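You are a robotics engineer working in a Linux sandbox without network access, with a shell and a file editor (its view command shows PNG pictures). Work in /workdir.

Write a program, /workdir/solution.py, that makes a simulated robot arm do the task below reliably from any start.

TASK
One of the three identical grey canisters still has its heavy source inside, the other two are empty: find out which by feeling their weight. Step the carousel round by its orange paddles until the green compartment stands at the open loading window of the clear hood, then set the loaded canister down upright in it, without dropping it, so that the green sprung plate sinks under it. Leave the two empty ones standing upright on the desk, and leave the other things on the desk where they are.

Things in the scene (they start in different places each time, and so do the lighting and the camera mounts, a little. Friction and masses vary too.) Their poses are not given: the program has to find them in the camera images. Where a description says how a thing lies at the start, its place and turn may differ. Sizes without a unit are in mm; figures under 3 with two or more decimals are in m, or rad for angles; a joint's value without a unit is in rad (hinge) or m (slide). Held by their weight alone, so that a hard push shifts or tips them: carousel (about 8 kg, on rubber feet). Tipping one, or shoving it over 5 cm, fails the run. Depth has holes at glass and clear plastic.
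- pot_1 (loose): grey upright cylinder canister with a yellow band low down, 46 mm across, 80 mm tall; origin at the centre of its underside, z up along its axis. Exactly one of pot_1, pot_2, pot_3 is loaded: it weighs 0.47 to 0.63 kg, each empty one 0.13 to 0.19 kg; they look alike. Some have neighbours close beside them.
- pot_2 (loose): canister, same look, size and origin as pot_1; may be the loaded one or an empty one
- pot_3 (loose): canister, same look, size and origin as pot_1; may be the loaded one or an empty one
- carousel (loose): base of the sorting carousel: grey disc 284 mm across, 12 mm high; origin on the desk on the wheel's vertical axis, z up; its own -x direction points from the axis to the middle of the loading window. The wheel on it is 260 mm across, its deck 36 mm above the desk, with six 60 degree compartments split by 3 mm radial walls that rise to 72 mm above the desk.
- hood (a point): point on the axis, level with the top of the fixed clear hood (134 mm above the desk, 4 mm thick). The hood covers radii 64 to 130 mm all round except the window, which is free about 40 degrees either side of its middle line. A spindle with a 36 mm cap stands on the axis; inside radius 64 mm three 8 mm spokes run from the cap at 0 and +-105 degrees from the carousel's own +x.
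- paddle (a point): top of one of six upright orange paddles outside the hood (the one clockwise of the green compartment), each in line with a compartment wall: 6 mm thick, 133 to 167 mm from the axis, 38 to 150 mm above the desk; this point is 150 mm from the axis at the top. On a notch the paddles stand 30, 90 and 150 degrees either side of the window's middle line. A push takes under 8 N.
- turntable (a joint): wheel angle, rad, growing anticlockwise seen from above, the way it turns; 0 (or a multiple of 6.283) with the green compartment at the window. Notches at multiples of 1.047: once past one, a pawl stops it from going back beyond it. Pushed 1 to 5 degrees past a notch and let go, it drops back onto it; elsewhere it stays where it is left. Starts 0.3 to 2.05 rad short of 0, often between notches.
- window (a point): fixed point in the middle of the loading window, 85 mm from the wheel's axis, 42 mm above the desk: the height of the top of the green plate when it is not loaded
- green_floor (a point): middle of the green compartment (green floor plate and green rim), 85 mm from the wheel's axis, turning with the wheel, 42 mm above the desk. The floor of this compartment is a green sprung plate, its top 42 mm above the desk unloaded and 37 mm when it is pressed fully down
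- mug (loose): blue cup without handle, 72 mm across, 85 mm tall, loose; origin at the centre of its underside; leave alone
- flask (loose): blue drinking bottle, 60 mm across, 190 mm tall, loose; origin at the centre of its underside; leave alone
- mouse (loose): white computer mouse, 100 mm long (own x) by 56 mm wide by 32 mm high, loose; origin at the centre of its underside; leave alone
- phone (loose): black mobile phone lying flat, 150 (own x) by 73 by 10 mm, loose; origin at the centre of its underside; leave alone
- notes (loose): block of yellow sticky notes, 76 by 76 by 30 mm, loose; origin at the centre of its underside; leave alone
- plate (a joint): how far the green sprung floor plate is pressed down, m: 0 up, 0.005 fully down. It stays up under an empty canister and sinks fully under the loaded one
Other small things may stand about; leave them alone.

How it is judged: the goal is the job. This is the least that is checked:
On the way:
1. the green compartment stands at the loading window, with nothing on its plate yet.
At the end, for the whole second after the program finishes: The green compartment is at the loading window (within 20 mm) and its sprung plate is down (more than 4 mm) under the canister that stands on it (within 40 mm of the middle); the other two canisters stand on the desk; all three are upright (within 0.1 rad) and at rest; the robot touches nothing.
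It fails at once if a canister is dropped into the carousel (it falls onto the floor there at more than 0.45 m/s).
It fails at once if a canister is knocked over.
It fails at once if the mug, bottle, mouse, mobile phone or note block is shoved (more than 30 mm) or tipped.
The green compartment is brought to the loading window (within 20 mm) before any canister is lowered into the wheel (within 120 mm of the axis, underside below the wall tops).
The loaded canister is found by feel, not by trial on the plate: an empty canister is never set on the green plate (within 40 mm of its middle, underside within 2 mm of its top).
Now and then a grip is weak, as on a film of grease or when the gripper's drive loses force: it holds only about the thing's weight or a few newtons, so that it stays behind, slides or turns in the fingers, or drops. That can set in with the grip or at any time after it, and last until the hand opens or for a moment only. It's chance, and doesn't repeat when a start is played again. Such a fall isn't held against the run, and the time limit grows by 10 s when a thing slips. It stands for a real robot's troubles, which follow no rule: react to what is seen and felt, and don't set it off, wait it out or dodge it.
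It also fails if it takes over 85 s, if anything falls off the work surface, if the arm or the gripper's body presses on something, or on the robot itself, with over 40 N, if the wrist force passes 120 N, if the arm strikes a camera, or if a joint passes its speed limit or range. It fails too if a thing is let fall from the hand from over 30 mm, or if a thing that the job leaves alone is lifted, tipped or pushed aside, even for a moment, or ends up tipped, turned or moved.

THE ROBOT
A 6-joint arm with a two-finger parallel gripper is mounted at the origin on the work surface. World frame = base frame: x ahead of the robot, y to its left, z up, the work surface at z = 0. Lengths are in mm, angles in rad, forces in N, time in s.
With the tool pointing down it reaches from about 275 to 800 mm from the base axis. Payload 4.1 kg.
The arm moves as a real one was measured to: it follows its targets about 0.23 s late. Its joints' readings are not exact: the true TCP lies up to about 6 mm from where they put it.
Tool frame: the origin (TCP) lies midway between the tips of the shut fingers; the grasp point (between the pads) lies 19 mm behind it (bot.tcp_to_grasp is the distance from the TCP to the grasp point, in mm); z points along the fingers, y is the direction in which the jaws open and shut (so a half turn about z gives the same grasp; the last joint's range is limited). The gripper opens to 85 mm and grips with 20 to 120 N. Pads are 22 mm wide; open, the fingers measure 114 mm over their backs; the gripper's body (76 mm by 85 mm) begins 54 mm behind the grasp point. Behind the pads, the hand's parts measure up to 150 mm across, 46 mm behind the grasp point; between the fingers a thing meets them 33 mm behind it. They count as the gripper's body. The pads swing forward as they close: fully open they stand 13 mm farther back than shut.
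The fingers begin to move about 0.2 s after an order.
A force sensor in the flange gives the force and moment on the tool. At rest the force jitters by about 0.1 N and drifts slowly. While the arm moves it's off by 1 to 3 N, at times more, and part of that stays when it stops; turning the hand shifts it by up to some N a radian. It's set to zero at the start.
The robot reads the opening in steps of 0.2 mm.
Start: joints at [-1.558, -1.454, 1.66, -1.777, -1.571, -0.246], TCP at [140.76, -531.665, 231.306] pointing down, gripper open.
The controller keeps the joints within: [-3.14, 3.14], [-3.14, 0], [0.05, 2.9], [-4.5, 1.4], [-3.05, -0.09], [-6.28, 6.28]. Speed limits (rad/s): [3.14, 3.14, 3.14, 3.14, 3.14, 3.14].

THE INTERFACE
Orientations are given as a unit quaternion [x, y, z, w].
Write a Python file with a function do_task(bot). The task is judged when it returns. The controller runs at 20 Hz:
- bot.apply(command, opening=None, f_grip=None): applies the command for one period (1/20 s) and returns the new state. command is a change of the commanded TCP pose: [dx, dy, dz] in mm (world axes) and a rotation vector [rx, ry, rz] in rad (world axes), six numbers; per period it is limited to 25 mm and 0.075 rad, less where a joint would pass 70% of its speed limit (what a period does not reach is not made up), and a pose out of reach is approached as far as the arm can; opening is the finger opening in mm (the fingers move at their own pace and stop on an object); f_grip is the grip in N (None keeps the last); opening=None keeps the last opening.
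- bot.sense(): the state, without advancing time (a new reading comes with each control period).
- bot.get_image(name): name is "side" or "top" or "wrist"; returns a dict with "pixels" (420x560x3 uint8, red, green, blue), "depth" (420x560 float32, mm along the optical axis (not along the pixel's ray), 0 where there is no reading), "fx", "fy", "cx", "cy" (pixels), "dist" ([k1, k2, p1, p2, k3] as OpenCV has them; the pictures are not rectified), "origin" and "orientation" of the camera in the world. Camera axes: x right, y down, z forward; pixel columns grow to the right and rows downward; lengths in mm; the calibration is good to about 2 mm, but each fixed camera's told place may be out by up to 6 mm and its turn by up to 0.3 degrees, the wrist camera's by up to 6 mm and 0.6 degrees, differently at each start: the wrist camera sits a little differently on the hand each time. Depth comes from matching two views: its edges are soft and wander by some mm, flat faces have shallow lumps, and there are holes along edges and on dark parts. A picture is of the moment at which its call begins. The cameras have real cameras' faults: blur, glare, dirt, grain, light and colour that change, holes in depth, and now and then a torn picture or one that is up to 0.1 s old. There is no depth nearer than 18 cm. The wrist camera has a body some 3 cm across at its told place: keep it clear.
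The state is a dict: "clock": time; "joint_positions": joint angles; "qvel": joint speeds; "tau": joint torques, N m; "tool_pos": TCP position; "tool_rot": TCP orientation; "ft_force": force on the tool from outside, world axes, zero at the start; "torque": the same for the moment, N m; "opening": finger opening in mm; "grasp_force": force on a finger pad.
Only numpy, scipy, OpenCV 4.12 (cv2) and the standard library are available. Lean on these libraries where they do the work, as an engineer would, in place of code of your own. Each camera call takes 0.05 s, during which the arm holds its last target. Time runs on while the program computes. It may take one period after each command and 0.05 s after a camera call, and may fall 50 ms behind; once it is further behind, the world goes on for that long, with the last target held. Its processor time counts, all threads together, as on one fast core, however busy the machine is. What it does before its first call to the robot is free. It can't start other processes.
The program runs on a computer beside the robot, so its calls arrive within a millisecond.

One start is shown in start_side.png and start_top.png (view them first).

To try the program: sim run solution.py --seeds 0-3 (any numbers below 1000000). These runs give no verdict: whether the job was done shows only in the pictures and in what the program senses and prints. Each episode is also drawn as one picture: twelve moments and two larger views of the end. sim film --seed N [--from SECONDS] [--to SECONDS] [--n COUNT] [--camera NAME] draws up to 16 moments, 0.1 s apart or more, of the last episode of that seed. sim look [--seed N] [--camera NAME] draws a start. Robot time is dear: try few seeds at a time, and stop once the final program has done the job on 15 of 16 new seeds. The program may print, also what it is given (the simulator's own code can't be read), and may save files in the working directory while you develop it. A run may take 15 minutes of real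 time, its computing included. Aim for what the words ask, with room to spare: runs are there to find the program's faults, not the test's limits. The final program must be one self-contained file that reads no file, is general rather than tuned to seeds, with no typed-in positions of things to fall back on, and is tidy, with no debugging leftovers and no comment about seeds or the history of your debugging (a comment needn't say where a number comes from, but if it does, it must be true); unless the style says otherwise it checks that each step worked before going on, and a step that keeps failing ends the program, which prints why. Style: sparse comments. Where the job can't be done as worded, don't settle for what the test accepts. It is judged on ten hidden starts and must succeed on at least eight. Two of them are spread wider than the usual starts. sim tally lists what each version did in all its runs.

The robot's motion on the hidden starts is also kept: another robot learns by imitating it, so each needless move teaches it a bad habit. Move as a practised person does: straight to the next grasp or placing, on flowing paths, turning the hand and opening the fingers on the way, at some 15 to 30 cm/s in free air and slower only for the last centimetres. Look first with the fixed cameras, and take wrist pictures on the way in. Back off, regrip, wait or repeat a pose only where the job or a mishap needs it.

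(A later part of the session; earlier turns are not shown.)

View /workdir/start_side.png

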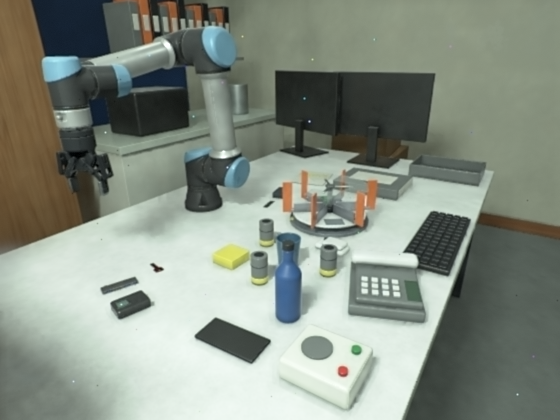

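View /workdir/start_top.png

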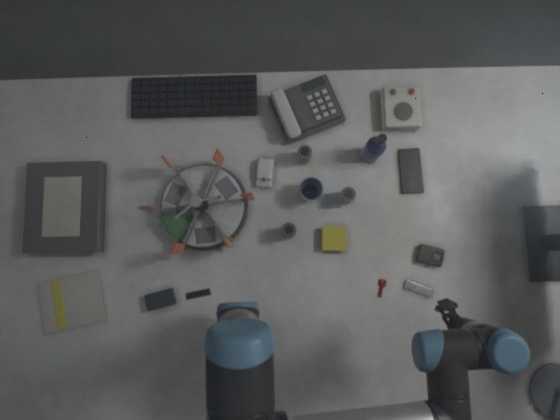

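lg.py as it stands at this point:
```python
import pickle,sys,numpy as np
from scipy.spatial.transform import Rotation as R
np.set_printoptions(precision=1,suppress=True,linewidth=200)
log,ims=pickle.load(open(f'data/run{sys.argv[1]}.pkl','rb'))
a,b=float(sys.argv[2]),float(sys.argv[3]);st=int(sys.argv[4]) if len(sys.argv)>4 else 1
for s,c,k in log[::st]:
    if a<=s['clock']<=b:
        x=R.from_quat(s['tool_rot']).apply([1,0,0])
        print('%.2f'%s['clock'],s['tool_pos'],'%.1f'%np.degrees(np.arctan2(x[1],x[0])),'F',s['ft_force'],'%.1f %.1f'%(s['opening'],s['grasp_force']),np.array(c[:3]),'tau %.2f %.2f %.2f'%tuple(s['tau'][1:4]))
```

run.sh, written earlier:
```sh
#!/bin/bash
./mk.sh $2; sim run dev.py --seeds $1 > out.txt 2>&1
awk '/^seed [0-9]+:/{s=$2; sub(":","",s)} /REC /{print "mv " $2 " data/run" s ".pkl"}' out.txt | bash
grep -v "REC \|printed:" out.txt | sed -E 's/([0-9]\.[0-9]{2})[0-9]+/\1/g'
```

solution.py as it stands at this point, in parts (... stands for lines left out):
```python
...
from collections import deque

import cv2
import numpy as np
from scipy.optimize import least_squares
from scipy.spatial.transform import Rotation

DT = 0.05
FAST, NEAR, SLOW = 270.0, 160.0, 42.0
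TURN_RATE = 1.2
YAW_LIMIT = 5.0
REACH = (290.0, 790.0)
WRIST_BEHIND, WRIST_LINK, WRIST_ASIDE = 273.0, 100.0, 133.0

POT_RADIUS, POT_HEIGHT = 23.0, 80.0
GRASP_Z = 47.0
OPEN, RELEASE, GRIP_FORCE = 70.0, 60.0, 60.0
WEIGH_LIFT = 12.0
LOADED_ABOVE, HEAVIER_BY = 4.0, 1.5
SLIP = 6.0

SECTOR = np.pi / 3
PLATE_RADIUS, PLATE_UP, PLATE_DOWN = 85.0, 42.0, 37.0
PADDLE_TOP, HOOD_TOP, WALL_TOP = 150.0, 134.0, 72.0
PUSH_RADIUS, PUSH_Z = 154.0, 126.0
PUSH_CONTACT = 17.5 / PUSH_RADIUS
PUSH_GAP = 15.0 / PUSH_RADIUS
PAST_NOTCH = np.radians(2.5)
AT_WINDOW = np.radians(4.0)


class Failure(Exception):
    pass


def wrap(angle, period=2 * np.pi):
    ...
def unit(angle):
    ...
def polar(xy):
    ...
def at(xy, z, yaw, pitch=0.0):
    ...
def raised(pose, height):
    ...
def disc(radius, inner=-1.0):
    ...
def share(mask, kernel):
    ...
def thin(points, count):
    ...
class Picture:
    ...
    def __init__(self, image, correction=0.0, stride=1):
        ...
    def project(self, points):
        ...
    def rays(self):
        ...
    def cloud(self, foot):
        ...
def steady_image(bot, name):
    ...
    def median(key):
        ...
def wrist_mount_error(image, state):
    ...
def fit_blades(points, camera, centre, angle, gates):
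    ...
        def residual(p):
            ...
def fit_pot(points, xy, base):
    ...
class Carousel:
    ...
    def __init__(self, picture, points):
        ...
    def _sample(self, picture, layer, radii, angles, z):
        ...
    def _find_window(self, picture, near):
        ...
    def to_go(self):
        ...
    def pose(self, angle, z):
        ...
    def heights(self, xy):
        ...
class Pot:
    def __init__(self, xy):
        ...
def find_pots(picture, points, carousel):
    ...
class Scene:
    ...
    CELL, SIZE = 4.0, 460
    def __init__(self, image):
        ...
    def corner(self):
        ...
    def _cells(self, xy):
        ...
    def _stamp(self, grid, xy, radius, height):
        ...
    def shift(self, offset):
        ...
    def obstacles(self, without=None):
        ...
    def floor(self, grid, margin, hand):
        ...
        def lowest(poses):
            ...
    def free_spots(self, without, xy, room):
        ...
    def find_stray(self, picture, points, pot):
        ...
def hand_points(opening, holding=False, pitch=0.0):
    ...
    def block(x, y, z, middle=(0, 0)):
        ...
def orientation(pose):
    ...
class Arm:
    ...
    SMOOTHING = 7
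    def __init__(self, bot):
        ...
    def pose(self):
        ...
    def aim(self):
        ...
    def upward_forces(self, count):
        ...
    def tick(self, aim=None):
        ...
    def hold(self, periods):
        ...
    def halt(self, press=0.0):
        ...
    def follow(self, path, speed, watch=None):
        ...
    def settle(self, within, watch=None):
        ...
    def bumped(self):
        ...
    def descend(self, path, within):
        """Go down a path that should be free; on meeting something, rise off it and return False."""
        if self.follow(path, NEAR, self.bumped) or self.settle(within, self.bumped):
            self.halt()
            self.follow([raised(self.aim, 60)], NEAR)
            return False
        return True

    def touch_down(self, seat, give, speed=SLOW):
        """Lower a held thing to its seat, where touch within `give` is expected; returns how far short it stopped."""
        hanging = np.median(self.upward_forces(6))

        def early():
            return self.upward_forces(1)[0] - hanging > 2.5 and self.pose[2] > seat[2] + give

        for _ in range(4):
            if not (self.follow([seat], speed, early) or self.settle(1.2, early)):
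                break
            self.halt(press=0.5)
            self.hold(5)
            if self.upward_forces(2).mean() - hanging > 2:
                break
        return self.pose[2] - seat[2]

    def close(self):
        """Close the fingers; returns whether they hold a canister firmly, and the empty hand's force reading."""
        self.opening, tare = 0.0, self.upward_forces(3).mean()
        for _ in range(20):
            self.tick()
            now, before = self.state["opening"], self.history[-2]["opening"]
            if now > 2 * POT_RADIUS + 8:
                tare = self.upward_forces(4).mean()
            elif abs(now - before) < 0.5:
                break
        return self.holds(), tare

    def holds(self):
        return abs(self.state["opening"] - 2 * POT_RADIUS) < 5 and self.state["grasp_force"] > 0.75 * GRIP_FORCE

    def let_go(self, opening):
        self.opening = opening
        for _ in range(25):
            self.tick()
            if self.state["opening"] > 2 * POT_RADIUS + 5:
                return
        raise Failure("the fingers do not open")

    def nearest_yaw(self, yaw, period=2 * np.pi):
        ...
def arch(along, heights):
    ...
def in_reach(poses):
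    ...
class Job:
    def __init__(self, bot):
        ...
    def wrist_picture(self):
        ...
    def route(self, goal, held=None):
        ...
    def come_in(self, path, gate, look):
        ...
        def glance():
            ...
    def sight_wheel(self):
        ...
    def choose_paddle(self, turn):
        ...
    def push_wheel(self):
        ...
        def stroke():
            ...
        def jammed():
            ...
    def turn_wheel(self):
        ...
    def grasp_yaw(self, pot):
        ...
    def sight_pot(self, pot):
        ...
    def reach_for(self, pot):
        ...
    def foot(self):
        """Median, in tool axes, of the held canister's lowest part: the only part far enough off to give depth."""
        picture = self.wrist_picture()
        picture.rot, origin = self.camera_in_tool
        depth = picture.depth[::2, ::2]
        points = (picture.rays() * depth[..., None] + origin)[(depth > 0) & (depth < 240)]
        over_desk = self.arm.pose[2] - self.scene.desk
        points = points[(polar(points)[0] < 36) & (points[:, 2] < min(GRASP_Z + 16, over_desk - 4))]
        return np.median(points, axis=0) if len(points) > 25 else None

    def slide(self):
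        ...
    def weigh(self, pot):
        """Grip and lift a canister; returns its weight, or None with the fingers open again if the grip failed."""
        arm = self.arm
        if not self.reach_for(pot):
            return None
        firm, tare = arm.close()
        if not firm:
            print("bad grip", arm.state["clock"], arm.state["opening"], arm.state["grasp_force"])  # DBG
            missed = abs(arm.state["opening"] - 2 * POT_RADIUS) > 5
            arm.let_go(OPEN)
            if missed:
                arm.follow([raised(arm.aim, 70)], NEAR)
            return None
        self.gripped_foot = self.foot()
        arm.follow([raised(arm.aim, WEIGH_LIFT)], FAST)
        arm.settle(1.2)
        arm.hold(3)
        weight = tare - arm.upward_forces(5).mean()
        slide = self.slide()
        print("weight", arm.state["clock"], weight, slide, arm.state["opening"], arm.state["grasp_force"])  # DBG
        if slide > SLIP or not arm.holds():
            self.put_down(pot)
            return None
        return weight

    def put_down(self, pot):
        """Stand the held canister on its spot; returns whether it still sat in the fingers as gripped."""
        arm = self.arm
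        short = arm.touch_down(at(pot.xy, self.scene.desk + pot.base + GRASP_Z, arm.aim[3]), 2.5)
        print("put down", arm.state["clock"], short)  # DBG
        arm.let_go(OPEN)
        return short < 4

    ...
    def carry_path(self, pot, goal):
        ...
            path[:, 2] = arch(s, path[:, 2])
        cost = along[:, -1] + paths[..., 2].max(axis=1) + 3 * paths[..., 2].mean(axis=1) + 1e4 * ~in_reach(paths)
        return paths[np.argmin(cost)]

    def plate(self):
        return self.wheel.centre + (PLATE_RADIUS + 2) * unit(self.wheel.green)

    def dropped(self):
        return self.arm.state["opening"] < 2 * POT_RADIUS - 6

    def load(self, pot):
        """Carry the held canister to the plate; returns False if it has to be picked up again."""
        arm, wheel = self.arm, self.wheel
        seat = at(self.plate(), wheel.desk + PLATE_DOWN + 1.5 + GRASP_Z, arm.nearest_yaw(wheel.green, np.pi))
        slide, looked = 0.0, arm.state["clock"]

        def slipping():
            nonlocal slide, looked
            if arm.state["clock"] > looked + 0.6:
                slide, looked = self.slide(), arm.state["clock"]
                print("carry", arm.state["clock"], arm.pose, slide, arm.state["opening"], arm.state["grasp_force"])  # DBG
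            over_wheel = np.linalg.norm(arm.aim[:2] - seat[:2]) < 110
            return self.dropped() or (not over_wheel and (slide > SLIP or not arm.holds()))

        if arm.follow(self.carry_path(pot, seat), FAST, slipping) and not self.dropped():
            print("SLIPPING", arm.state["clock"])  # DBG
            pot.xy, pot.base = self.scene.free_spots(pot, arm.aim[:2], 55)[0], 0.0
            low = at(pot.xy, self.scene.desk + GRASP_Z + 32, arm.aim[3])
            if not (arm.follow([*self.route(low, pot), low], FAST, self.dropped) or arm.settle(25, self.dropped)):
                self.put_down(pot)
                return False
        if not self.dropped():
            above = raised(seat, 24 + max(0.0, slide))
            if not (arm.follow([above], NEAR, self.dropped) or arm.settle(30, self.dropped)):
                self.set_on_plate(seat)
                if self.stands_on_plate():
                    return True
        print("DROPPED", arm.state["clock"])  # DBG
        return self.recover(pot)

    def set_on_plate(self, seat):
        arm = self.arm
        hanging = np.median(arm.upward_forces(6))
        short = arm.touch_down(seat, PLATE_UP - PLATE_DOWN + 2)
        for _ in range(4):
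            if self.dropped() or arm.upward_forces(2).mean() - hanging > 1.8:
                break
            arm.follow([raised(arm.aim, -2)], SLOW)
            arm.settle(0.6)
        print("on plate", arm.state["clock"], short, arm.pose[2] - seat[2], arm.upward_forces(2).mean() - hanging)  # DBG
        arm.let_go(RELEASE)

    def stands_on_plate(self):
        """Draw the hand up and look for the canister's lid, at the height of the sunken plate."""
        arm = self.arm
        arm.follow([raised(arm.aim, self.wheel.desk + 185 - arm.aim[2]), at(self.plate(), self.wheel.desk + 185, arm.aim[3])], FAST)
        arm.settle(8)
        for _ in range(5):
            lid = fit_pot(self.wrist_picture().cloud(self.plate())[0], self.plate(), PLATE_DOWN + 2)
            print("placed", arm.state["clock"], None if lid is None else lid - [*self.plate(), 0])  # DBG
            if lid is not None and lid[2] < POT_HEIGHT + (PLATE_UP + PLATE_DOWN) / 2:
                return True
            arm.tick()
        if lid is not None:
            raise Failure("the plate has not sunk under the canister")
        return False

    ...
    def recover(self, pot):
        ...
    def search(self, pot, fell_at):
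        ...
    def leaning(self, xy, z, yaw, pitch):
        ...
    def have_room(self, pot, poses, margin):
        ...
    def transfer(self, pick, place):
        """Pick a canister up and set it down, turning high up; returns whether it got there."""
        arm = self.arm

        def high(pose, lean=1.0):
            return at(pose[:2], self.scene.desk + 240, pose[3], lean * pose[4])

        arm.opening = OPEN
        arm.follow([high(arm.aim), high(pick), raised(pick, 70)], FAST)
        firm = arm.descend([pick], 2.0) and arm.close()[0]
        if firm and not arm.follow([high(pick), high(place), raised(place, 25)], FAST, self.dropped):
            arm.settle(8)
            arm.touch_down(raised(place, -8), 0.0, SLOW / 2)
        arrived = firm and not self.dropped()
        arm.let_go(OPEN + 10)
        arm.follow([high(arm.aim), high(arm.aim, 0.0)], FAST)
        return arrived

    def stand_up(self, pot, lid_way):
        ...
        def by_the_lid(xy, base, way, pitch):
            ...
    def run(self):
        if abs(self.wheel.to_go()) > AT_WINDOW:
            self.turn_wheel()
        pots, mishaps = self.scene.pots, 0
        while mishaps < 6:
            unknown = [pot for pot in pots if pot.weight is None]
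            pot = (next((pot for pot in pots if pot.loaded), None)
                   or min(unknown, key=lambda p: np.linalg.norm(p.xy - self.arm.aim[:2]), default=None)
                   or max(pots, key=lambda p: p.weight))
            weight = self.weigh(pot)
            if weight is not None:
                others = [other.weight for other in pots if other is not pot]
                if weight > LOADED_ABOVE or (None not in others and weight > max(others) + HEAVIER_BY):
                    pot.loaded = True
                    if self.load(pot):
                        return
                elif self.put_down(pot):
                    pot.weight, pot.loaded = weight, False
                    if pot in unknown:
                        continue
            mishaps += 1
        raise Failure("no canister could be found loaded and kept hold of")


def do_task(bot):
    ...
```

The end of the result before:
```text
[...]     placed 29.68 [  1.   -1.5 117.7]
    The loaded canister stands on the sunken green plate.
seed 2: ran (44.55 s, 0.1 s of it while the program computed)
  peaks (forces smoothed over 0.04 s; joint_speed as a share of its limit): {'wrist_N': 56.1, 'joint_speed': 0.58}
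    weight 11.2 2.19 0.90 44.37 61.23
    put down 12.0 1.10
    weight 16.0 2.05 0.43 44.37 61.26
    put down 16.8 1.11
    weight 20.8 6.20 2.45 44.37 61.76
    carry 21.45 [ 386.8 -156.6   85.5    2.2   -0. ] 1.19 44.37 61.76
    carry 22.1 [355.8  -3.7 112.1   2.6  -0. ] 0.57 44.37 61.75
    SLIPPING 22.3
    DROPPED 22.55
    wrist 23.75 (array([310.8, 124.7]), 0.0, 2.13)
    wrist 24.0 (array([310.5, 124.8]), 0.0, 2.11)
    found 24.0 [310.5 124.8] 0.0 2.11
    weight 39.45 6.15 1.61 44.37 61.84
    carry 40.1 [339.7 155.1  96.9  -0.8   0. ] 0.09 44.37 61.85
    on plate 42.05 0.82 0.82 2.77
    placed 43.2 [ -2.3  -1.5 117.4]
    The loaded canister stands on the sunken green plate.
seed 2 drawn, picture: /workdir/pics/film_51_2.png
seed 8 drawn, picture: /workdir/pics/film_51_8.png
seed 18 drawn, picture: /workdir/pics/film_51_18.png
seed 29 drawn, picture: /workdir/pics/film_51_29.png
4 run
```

```bash
cd /workdir; python3 - <<'E'
import pickle,numpy as np
np.set_printoptions(precision=1,suppress=True,linewidth=200)
for sd in (29,18,2):
    log,_=pickle.load(open(f'data/run{sd}.pkl','rb'))
    F=np.array([s['ft_force'] for s,_,_ in log])
    for i,(s,c,k) in enumerate(log):
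        if np.linalg.norm(F[i]-np.median(F[max(0,i-20):i+1],0))>22: print(sd,round(s['clock'],2),s['tool_pos'],F[i],s['opening'])
E
sim film --seed 29 --from 15 --to 35 --n 16
```

View /workdir/pics/part_0_29.png

```text
29 21.72 [297.5  64.3  13.7] [-10.    3.9  37.8] 43.931
29 21.77 [298.6  64.1  13.5] [-15.6   5.4  66.1] 43.931
29 21.82 [299.5  63.9  13.4] [-16.4   6.2  72.5] 43.931
29 21.87 [299.6  63.9  13.5] [-12.4   5.2  59.3] 43.931
29 21.92 [299.5  63.9  13.7] [-3.3  3.  37.6] 43.931
29 21.97 [299.5  64.   13.8] [ 3.5  1.3 20.5] 43.931
29 22.02 [299.3  64.   13.8] [ 2.9  0.9 18. ] 43.931
29 31.92 [289.3  78.   46.6] [-4.4  5.2 29.8] 43.931
29 31.97 [289.3  78.2  46.5] [-4.5  5.3 34.4] 43.931
29 32.02 [289.2  78.2  46.5] [-4.7  4.6 32.7] 43.931
29 32.07 [289.3  78.1  46.6] [-4.4  4.5 30.1] 43.931
29 32.12 [289.3  78.1  46.6] [-4.3  4.8 27.4] 43.931
29 32.17 [289.3  78.1  46.7] [-4.4  4.4 25.1] 43.931
29 32.22 [289.3  78.   46.7] [-4.1  4.4 23.4] 43.931
29 32.27 [289.3  78.   46.7] [-3.7  4.4 22.2] 43.931
18 21.87 [295.2  83.3  25.2] [-4.6 -2.5 40.1] 42.592999999999996
18 21.92 [296.   83.2  25.1] [-6.4 -1.9 48.5] 42.592999999999996
18 21.97 [296.1  83.2  25.2] [-3.9 -2.  39.3] 42.592999999999996
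18 22.02 [296.   83.2  25.3] [ 2.3 -3.3 25. ] 42.592999999999996
18 31.72 [293.1  67.9  49.5] [-3.9 -3.5 40.8] 43.931
18 31.77 [293.5  67.8  49.4] [-6.1 -3.3 49.9] 43.931
18 31.82 [293.6  67.8  49.5] [-4.2 -4.8 41.7] 43.931
18 31.87 [293.5  67.9  49.5] [-1.6 -6.5 33.5] 43.931
18 31.92 [293.5  67.9  49.6] [ 1.5 -7.4 25.8] 43.931
18 31.97 [293.4  68.   49.7] [ 3.3 -8.  20.9] 43.931
2 34.45 [307.9 136.8  49.4] [ 1.7 -1.5 19.4] 44.153999999999996
2 34.5 [307.9 137.   49.1] [ 1.9 -7.5 48.8] 44.153999999999996
2 34.55 [308. 137.  49.] [ 0.9 -9.4 59.5] 44.153999999999996
2 34.6 [308. 137.  49.] [ 0.1 -7.4 51.1] 44.153999999999996
2 34.65 [308.  136.9  49.2] [-0.4 -5.7 42.4] 44.153999999999996
2 34.7 [308.  136.9  49.2] [-0.4 -4.5 34.9] 44.153999999999996
2 34.75 [308.  136.9  49.3] [-0.2 -3.7 29.9] 44.153999999999996
2 34.8 [307.9 136.9  49.3] [-0.3 -3.4 26.2] 44.153999999999996
2 34.85 [307.9 136.9  49.4] [-0.3 -3.  23.6] 44.153999999999996
2 34.9 [307.9 136.9  49.4] [-0.4 -2.9 21.7] 44.153999999999996
2 35.3 [307.8 136.8  53.7] [ 0.3  0.6 -2.9] 80.057
2 35.35 [307.8 136.8  57.7] [ 0.2  0.3 -3.6] 80.057
2 35.45 [308.  136.7  70.6] [-0.5  1.8 -2.9] 80.057
picture: /workdir/pics/part_1_29.png
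```

```text
The path /workdir/pics/part_0_29.png does not exist. Please provide a valid path.
```

View /workdir/pics/part_1_29.png

```bash
cd /workdir; python3 lg.py 29 20.6 22.2 | cut -c1-85;python3 lg.py 18 20.8 22.1 | cut -c1-85
```

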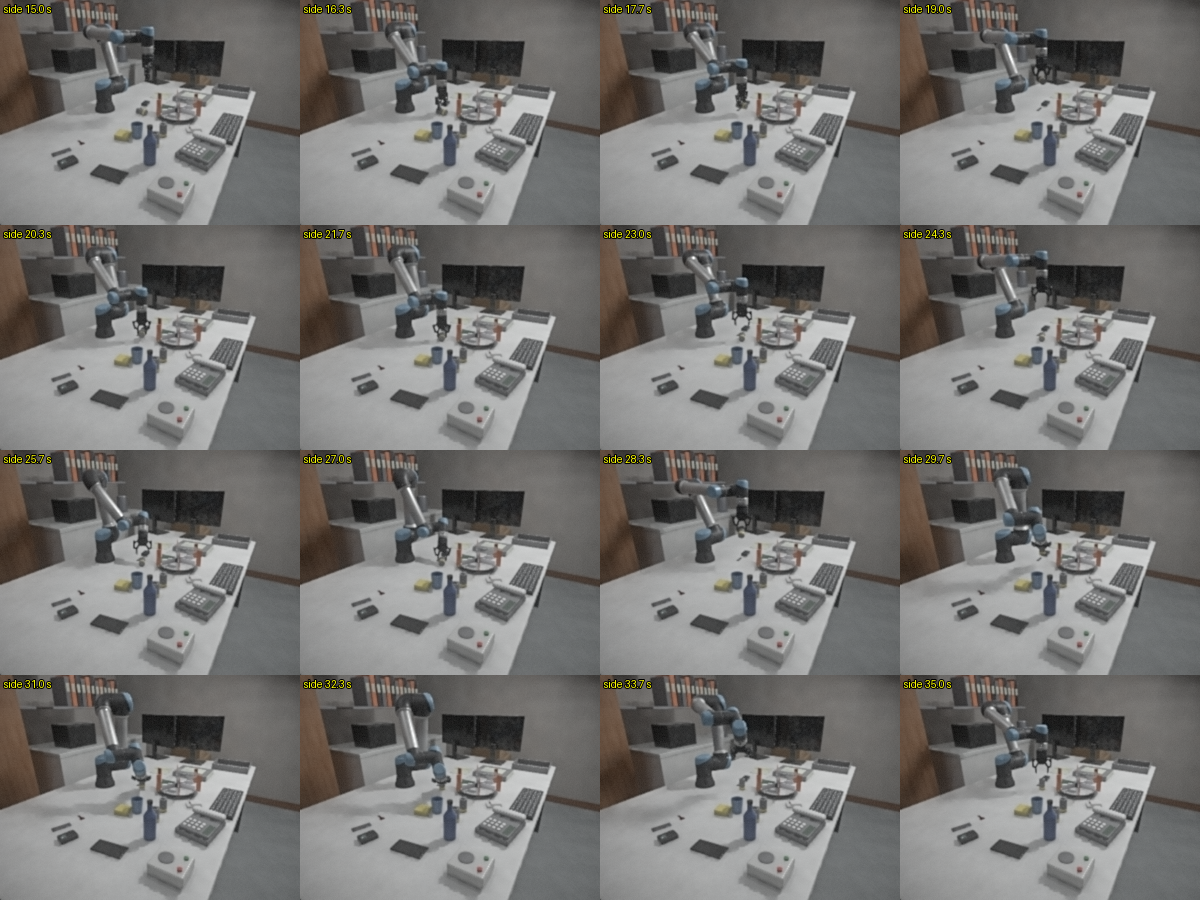

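```text
20.62 [296.9  64.4  36.1] -60.0 F [-1.1  1.6 -5.1] 43.9 61.8 [ 0.   0.  -1.1] tau -6.
20.67 [296.9  64.4  35.2] -60.0 F [-1.   1.  -5.4] 43.9 61.8 [ 0.   0.  -1.1] tau -6.
20.72 [296.9  64.4  34.3] -60.0 F [-1.3  0.9 -5.3] 43.9 61.7 [ 0.   0.  -1.1] tau -6.
20.77 [296.9  64.4  33.3] -60.0 F [-1.5  0.8 -5.1] 43.9 61.8 [ 0.   0.  -1.1] tau -6.
20.82 [296.9  64.4  32.3] -60.0 F [-1.6  1.4 -5.2] 43.9 61.8 [ 0.   0.  -1.1] tau -6.
20.87 [296.9  64.4  31.3] -60.0 F [-1.   1.2 -4.4] 43.9 61.7 [ 0.   0.  -1.1] tau -7.
20.92 [296.9  64.4  30.3] -60.0 F [-1.2  1.  -5. ] 43.9 61.8 [ 0.   0.  -1.1] tau -7.
20.97 [296.9  64.4  29.2] -60.0 F [-1.5  0.9 -5. ] 43.9 61.8 [ 0.   0.  -1.1] tau -7.
21.02 [296.9  64.4  28.2] -60.0 F [-1.6  1.3 -5.4] 43.9 61.8 [ 0.   0.  -1.1] tau -7.
21.07 [296.9  64.4  27.1] -60.0 F [-1.4  1.5 -4.6] 43.9 61.7 [ 0.   0.  -1.1] tau -7.
21.12 [296.9  64.4  26. ] -60.0 F [-1.9  0.9 -4.6] 43.9 61.8 [ 0.   0.  -1.1] tau -7.
21.17 [296.9  64.4  25. ] -60.0 F [-1.8  1.4 -5.2] 43.9 61.7 [ 0.   0.  -1.1] tau -7.
21.22 [296.9  64.4  23.9] -60.0 F [-1.2  1.2 -5. ] 43.9 61.8 [ 0.   0.  -1.1] tau -7.
21.27 [296.9  64.4  22.9] -60.0 F [-1.5  1.5 -5.3] 43.9 61.8 [ 0.   0.  -1.1] tau -7.
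21.32 [296.9  64.4  21.8] -60.0 F [-1.7  1.2 -5.4] 43.9 61.8 [ 0.   0.  -1.1] tau -7.
21.37 [296.9  64.4  20.7] -60.0 F [-1.3  1.  -5.3] 43.9 61.8 [ 0.   0.  -1.1] tau -7.
21.42 [296.9  64.4  19.7] -60.0 F [-0.8  1.2 -5.8] 43.9 61.8 [ 0.   0.  -1.1] tau -7.
21.47 [296.9  64.4  18.6] -60.0 F [-1.4  1.3 -5.1] 43.9 61.8 [ 0.   0.  -1.1] tau -7.
21.52 [296.9  64.4  17.5] -60.0 F [-1.7  0.9 -5.2] 43.9 61.8 [ 0.   0.  -1.1] tau -7.
21.57 [296.9  64.4  16.5] -60.0 F [-1.3  1.2 -4.7] 43.9 61.8 [ 0.   0.  -1.1] tau -8.
21.62 [296.9  64.4  15.4] -60.0 F [-1.4  1.2 -5.1] 43.9 61.7 [ 0.   0.  -1.1] tau -8.
21.67 [296.9  64.4  14.3] -60.0 F [-1.6  1.6 -4.8] 43.9 61.8 [ 0.   0.  -1.1] tau -8.
21.72 [297.5  64.3  13.7] -60.0 F [-10.    3.9  37.8] 43.9 66.5 [ 0.   0.  -1.1] tau 
21.77 [298.6  64.1  13.5] -60.0 F [-15.6   5.4  66.1] 43.9 69.6 [ 0.3 -0.1  4.5] tau 
21.82 [299.5  63.9  13.4] -59.9 F [-16.4   6.2  72.5] 43.9 70.5 [0. 0. 0.] tau 7.92 0
21.87 [299.6  63.9  13.5] -59.9 F [-12.4   5.2  59.3] 43.9 69.0 [0. 0. 0.] tau 6.89 -
21.92 [299.5  63.9  13.7] -59.9 F [-3.3  3.  37.6] 43.9 66.5 [0. 0. 0.] tau 2.88 -3.9
21.97 [299.5  64.   13.8] -60.0 F [ 3.5  1.3 20.5] 43.9 64.7 [0. 0. 0.] tau -0.60 -5.
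22.02 [299.3  64.   13.8] -60.0 F [ 2.9  0.9 18. ] 43.9 64.4 [0. 0. 0.] tau -1.38 -7.
22.07 [299.1  64.   13.8] -60.0 F [ 3.   0.8 16.2] 43.9 64.2 [0. 0. 0.] tau -2.00 -8.
22.12 [298.9  64.   13.8] -60.0 F [ 2.6  0.9 14.7] 43.9 64.0 [0. 0. 0.] tau -2.47 -8.
22.17 [298.8  64.   13.8] -60.0 F [ 2.3  0.6 13.3] 43.9 63.9 [0. 0. 0.] tau -2.79 -9.
20.82 [295.5  83.2  50.8] 82.9 F [ 6.1 -4.  -6.2] 42.6 61.7 [0. 0. 0.] tau -10.84 -24
20.87 [295.2  83.3  46.3] 82.9 F [ 4.7 -3.9 -5.1] 42.6 61.7 [0. 0. 0.] tau -10.27 -23
20.92 [294.9  83.3  43.2] 83.0 F [ 4.7 -3.9 -4.8] 42.6 61.7 [0. 0. 0.] tau -9.53 -22.
20.97 [294.8  83.4  41.1] 83.0 F [ 4.4 -4.1 -4.9] 42.6 61.7 [ 0.   0.  -0.2] tau -8.7
21.02 [294.7  83.4  39.7] 83.0 F [ 4.7 -4.  -5.1] 42.6 61.7 [ 0.   0.  -0.3] tau -8.0
21.07 [294.7  83.4  38.7] 83.0 F [ 4.9 -4.1 -5.1] 42.6 61.7 [ 0.   0.  -0.5] tau -7.5
21.12 [294.6  83.4  37.9] 83.0 F [ 5.4 -4.1 -4.8] 42.6 61.7 [ 0.   0.  -0.6] tau -7.1
21.17 [294.6  83.4  37.3] 83.0 F [ 5.  -4.  -4.3] 42.6 61.7 [ 0.   0.  -0.8] tau -6.9
21.22 [294.6  83.4  36.8] 83.0 F [ 4.8 -4.3 -4.7] 42.6 61.7 [ 0.   0.  -0.9] tau -6.7
21.27 [294.6  83.4  36.1] 83.0 F [ 4.9 -3.8 -4. ] 42.6 61.7 [ 0.   0.  -1.1] tau -6.6
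21.32 [294.6  83.4  35.4] 83.0 F [ 5.1 -3.3 -3.8] 42.6 61.7 [ 0.   0.  -1.1] tau -6.5
21.37 [294.6  83.4  34.7] 83.0 F [ 5.1 -4.3 -4.2] 42.6 61.7 [ 0.   0.  -1.1] tau -6.6
21.42 [294.6  83.4  33.8] 83.0 F [ 5.2 -4.4 -4.5] 42.6 61.7 [ 0.   0.  -1.1] tau -6.7
21.47 [294.6  83.4  32.9] 83.0 F [ 5.2 -4.6 -4.4] 42.6 61.7 [ 0.   0.  -1.1] tau -6.9
21.52 [294.6  83.4  31.9] 83.0 F [ 4.7 -4.2 -3.9] 42.6 61.7 [ 0.   0.  -1.1] tau -7.0
21.57 [294.5  83.4  30.9] 83.0 F [ 5.4 -4.4 -4.3] 42.6 61.7 [ 0.   0.  -1.1] tau -7.1
21.62 [294.5  83.4  29.9] 83.0 F [ 5.2 -4.  -4.5] 42.6 61.7 [ 0.   0.  -1.1] tau -7.2
21.67 [294.5  83.4  28.9] 83.0 F [ 5.4 -3.9 -4.1] 42.6 61.7 [ 0.   0.  -1.1] tau -7.2
21.72 [294.5  83.4  27.8] 83.0 F [ 4.8 -4.  -3.7] 42.6 61.7 [ 0.   0.  -1.1] tau -7.3
21.77 [294.5  83.4  26.8] 83.0 F [ 6.  -4.  -4.4] 42.6 61.7 [ 0.   0.  -1.1] tau -7.5
21.82 [294.6  83.4  25.7] 83.0 F [ 5.6 -3.7 -1.7] 42.6 61.9 [ 0.   0.  -1.1] tau -7.2
21.87 [295.2  83.3  25.2] 83.0 F [-4.6 -2.5 40.1] 42.6 66.9 [-0.2  0.   4.1] tau 2.32
21.92 [296.   83.2  25.1] 83.0 F [-6.4 -1.9 48.5] 42.6 68.2 [0. 0. 0.] tau 2.67 -5.67
21.97 [296.1  83.2  25.2] 83.0 F [-3.9 -2.  39.3] 42.6 67.2 [0. 0. 0.] tau 2.52 -7.20
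22.02 [296.   83.2  25.3] 83.0 F [ 2.3 -3.3 25. ] 42.6 65.5 [0. 0. 0.] tau 0.18 -9.21
22.07 [295.9  83.2  25.4] 83.0 F [ 8.  -3.7 12.7] 42.6 64.0 [0. 0. 0.] tau -2.22 -10.
```

```bash
cd /workdir; python3 - <<'E'
s=open('solution.py').read()
def rep(a,b):
    global s
    assert a in s,a
    s=s.replace(a,b)
rep("FAST, NEAR, SLOW = 270.0, 160.0, 42.0","FAST, NEAR, SLOW, CREEP = 270.0, 160.0, 42.0, 16.0")
rep("70.0, 60.0, 60.0","70.0, 60.0, 42.0")
rep("AT_WINDOW = np.radians(4.0)","AT_WINDOW = np.radians(6.0)")
rep("(polar(points)[0] < 36)","(polar(points)[0] < 32)")
rep("def touch_down(self, seat, give, speed=SLOW):","def touch_down(self, seat, give, speed):")
rep('''    def close(self):''','''    def rest_on(self, seat, give, speed):
        """Lower the loaded canister to its seat, and on until its weight is off the hand."""
        hanging = np.median(self.upward_forces(6))
        self.touch_down(seat, give, speed)
        for _ in range(5):
            if self.emptied() or self.upward_forces(2).mean() - hanging > 1.8:
                break
            self.follow([raised(self.aim, -1.5)], SLOW)
            self.settle(0.6)
        print("rest", self.state["clock"], self.pose[2] - seat[2], self.upward_forces(2).mean() - hanging)  # DBG

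    def close(self):''')
rep('''    def let_go(self''','''    def emptied(self):
        return self.state["opening"] < 2 * POT_RADIUS - 6

    def let_go(self''')
rep('''    def dropped(self):
        return self.arm.state["opening"] < 2 * POT_RADIUS - 6

''','')
s=s.replace("self.dropped","arm.emptied")
a=s.index("    def set_on_plate(");b=s.index("    def stands_on_plate")
s=s[:a]+s[b:]
rep('''                self.set_on_plate(seat)
''','''                arm.rest_on(seat, PLATE_UP - PLATE_DOWN + 2, SLOW if slide < SLIP and arm.holds() else CREEP)
                arm.let_go(RELEASE)
''')
rep("above = raised(seat, 24 + max(0.0, slide))","above = raised(seat, 24 if slide < SLIP else 40)")
rep("arm.touch_down(raised(place, -8), 0.0, SLOW / 2)","arm.rest_on(raised(place, 1.5), 1.0, CREEP)")
rep("raised(place, 25)]","raised(place, 20)]")
rep("def put_down(self, pot):","def put_down(self, pot, speed):")
rep("arm.aim[3]), 2.5)","arm.aim[3]), 2.5, speed)")
rep("""            self.put_down(pot)
            return None""","""            self.put_down(pot, CREEP)
            return None""")
rep("""                self.put_down(pot)
                return False""","""                self.put_down(pot, CREEP)
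                return False""")
rep("elif self.put_down(pot):","elif self.put_down(pot, SLOW):")
open('solution.py','w').write(s)
E
cat > audit.py <<'E'

_run=Job.run
def _r(self):
    try: _run(self)
    finally:
        L=self.bot.log; sc=self.scene
        P=np.array([[*s['tool_pos'],*Rotation.from_quat(s['tool_rot']).as_euler('ZYX')[:2]] for s,_,_ in L]);O=np.array([s['opening'] for s,_,_ in L]);T=np.array([s['clock'] for s,_,_ in L])
        worst=(99,0)
        for m in (24,20,16,12,8,4):
            for k,h in ((O<38,hand_points(0)),((O>=38)&(O<48),hand_points(46,True)),(O>=48,hand_points(70))):
                if not k.any(): continue
                g=np.where(sc.clutter>12,sc.clutter,-99).astype(np.float32)
                bad=sc.floor(g,m,h)(P[k])+m/2>P[k,2]
                if bad.any(): worst=(m,T[k][bad][0])
        v=np.linalg.norm(np.diff(P[:,:3],axis=0),axis=1)/np.diff(T)
        print('AUDIT clutter within',worst,'speed/10:',' '.join('%d'%(x/10) for x in v[::3]))
Job.run=_r
E
cat audit.py > inj_over.py; cat >> inj_over.py <<'E'
_pw=Job.push_wheel;_n=[0]
def _p(self):
    global PAST_NOTCH
    _n[0]+=1; PAST_NOTCH=np.radians(20 if _n[0]==1 else 2.5); _pw(self)
Job.push_wheel=_p
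E
./run.sh 31 inj_over.py; ./run.sh 10,14,19 audit.py | grep -v "sight wheel\|mount\|carry"; ./run.sh 18 inj_drop.py | grep -v "sight wheel\|mount\|yaw\|sight pot"
```

```text
seed 31: ran (28.48 s, 0.13 s of it while the program computed)
  peaks (forces smoothed over 0.04 s; joint_speed as a share of its limit): {'wrist_N': 10.37, 'joint_speed': 0.39}
    mount [-5.1  1.7  0.7] 3.68 togo 1.62 182.77 [585.5 116.9]
    sight wheel 3.33 (array([-7.9, -6.1]), -0.41, -93.44) 2.84
    sight wheel 9.08 (array([1.1, 3.2]), -0.92, 19.07) 3.98
    sight wheel 9.53 (array([0.5, 0.3]), -0.06, 19.00) 3.92
    sight wheel 12.38 (array([ 0.2, -0. ]), -2.99, -0.49) 4.04
    yaw 105.00 24.0 24.0
    sight pot 13.73 [ -1.5 -13.9] 151.53 [ 2.8  0.2 80.4] 4.36
    weight 16.13 1.79 2.41 44.82 42.99
    put down 16.93 1.14
    yaw 105.00 28.0 28.0
    sight pot 18.98 [ -4.1 -12.9] 177.51 [-1.7 -0.4 80.5] 4.61
    weight 21.48 6.28 1.34 44.82 43.52
    carry 22.13 [ 525.5 -421.7   93.     1.9   -0. ] 1.30 44.82 43.54
    carry 22.78 [ 445.1 -295.9  143.5    2.3   -0. ] 0.42 44.82 43.52
    carry 23.43 [ 383.5 -149.3  158.6    2.7   -0. ] 0.52 44.82 43.52
    carry 24.08 [369.    7.1 155.    3.1  -0. ] 0.24 44.82 43.53
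    rest 25.93 0.86 2.76
    placed 27.08 [  0.1   2.1 117.7]
    AUDIT clutter within (20, 18.23) speed/10: 0 5 14 22 25 26 26 27 26 26 26 26 26 26 26 26 26 26 26 24 13 10 12 14 10 5 2 4 7 12 13 11 7 5 4 3 4 5 8 12 14 15 14 11 7 5 4 3 4 5 7 7 4 1 0 5 14 17 8 7 13 10 10 13 14 10 5 2 3 6 7 6 4 3 1 0 3 11 17 11 5 14 22 25 26 26 22 14 5 6 11 14 12 7 2 0 0 0 0 2 2 1 0 0 0 2 2 1 0 0 0 5 14 22 25 25 22 23 25 23 22 21 11 9 12 15 13 7 2 0 0 0 0 2 3 1 0 0 0 6 15 22 20 24 26 26 21 24 26 26 21 24 25 25 20 22 23 18 12 8 4 3 4 3 2 0 0 0 1 8 18 19 12
    The loaded canister stands on the sunken green plate.
seed 31 drawn, picture: /workdir/pics/film_52_31.png
1 run
seed 10: ran (22.52 s, 0.17 s of it while the program computed)
  peaks (forces smoothed over 0.04 s; joint_speed as a share of its limit): {'wrist_N': 8.91, 'joint_speed': 0.29}
    yaw 142.5 28.0 28.0
    sight pot 8.3 [  0.2 -18.6] 159.14 [ 5.   0.9 80.6] 5.46
    weight 10.7 2.00 1.50 44.82 43.06
    put down 11.5 1.11
    yaw 165.0 28.0 28.0
    sight pot 13.05 [-32.5 -48.9] 173.40 [ 0.8 -1.4 80.4] 5.64
    weight 15.5 5.65 2.42 44.6 43.59
    rest 19.95 0.85 4.33
    placed 21.1 [ -0.7   0.9 117.8]
    AUDIT clutter within (20, 14.55) speed/10: 0 5 14 22 25 26 26 26 26 26 26 26 26 26 26 26 24 9 8 10 13 12 7 3 3 3 4 4 4 3 4 6 10 14 15 15 12 8 5 4 3 1 0 5 14 17 8 7 17 23 23 18 7 7 11 14 12 7 2 0 0 0 0 2 3 1 0 0 0 2 2 1 0 0 0 5 14 20 23 24 24 25 22 14 14 15 15 11 5 1 0 0 0 0 2 2 0 0 0 4 13 21 19 21 24 26 21 23 25 26 21 23 25 24 17 19 23 21 14 9 5 3 4 4 3 1 0 0 0 5 15 20 15 6
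    The loaded canister stands on the sunken green plate.
seed 14: ran (23.16 s, 0.11 s of it while the program computed)
  peaks (forces smoothed over 0.04 s; joint_speed as a share of its limit): {'wrist_N': 10.32, 'joint_speed': 0.33}
    yaw 105.00 28.0 28.0
    sight pot 9.55 [ -4.9 -13.6] 150.95 [ 2.7  0.5 80.4] 4.19
    weight 11.95 2.47 1.01 44.6 43.67
    put down 12.75 1.13
    yaw 119.99 28.0 28.0
    sight pot 14.10 [ -7.7 -16.8] 144.28 [-1.5 -1.4 80.4] 4.31
    weight 16.55 5.74 1.69 44.82 43.47
    rest 20.65 0.84 3.10
    placed 21.80 [ -0.4   0.5 117.6]
    AUDIT clutter within (16, 17.30) speed/10: 0 5 14 22 25 26 27 27 27 27 27 26 26 26 26 26 26 27 27 26 18 6 7 11 13 10 5 2 3 4 4 4 3 4 4 6 9 13 15 15 13 9 6 4 3 1 1 3 11 17 11 6 14 23 26 27 27 27 25 17 7 5 9 14 14 9 3 1 0 0 0 1 3 1 0 0 0 1 2 2 0 0 0 2 10 17 20 23 19 9 5 8 13 14 11 5 1 0 0 0 0 2 2 0 0 0 4 14 21 17 20 25 26 21 23 25 26 21 22 24 25 21 18 13 9 5 4 4 3 2 0 0 0 1 8 18 20 12
    The loaded canister stands on the sunken green plate.
seed 19: ran (18.74 s, 0.14 s of it while the program computed)
  peaks (forces smoothed over 0.04 s; joint_speed as a share of its limit): {'wrist_N': 10.72, 'joint_speed': 0.32}
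    yaw 119.99 28.0 28.0
    sight pot 9.43 [ -1.  -13.6] 153.77 [ 2.5  0.3 80.2] 5.41
    weight 11.88 5.92 0.04 44.6 43.79
    rest 16.18 0.81 3.17
    placed 17.33 [ -1.3   1.7 117.3]
    AUDIT clutter within (99, 0) speed/10: 0 5 14 22 25 26 26 26 26 26 26 26 26 26 26 26 26 26 26 25 15 10 11 14 12 7 2 3 6 10 11 9 6 4 3 4 4 6 9 13 15 15 13 9 5 4 3 1 0 3 11 17 11 5 13 22 25 26 22 14 5 6 11 14 13 7 2 0 0 0 0 2 2 1 0 0 2 8 16 22 21 24 26 26 22 25 26 21 23 24 23 17 20 23 18 12 8 4 4 4 3 1 0 0 0 2 11 20 18 9
    The loaded canister stands on the sunken green plate.
seed 10 drawn, picture: /workdir/pics/film_55_10.png
seed 14 drawn, picture: /workdir/pics/film_55_14.png
seed 19 drawn, picture: /workdir/pics/film_55_19.png
3 run
seed 18: ran (44.5 s, 0.05 s of it while the program computed)
  peaks (forces smoothed over 0.04 s; joint_speed as a share of its limit): {'wrist_N': 26.24, 'joint_speed': 0.54}
    weight 11.9 5.15 0.87 44.82 43.46
    carry 12.55 [468.4 -25.9  90.1   1.3  -0. ] 0.29 44.82 43.43
    carry 13.2 [373.1  69.8 128.8   0.7   0. ] 0.18 44.82 43.45
    DROPPED 13.65
    wrist 14.8 (array([295.4, 129.6]), 0.0, 3.03)
    wrist 15.05 (array([292.7, 130.8]), 0.0, 3.04)
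    wrist 15.3 (array([291.9, 131.7]), 0.0, 3.02)
    found 15.3 [291.9 131.7] 0.0 3.02
    rest 22.35 -1.03 5.40
    wrist 24.1 (array([316.9, 120.2]), 0.0, 2.50)
    wrist 24.35 (array([319. , 119.5]), 0.0, 2.50)
    found 24.35 [319.  119.5] 0.0 2.50
    rest 34.35 -5.41 31.94
    weight 39.1 5.58 0.12 44.82 43.45
    carry 39.75 [335.3 130.9  93.6  -1.    0. ] 0.92 44.82 43.44
    carry 40.4 [399.4 146.9 144.9  -0.3   0. ] 0.27 44.82 43.45
    rest 42.0 0.88 3.47
    placed 43.15 [ -1.7  -0.8 117.7]
    The loaded canister stands on the sunken green plate.
seed 18 drawn, picture: /workdir/pics/film_56_18.png
1 run
```

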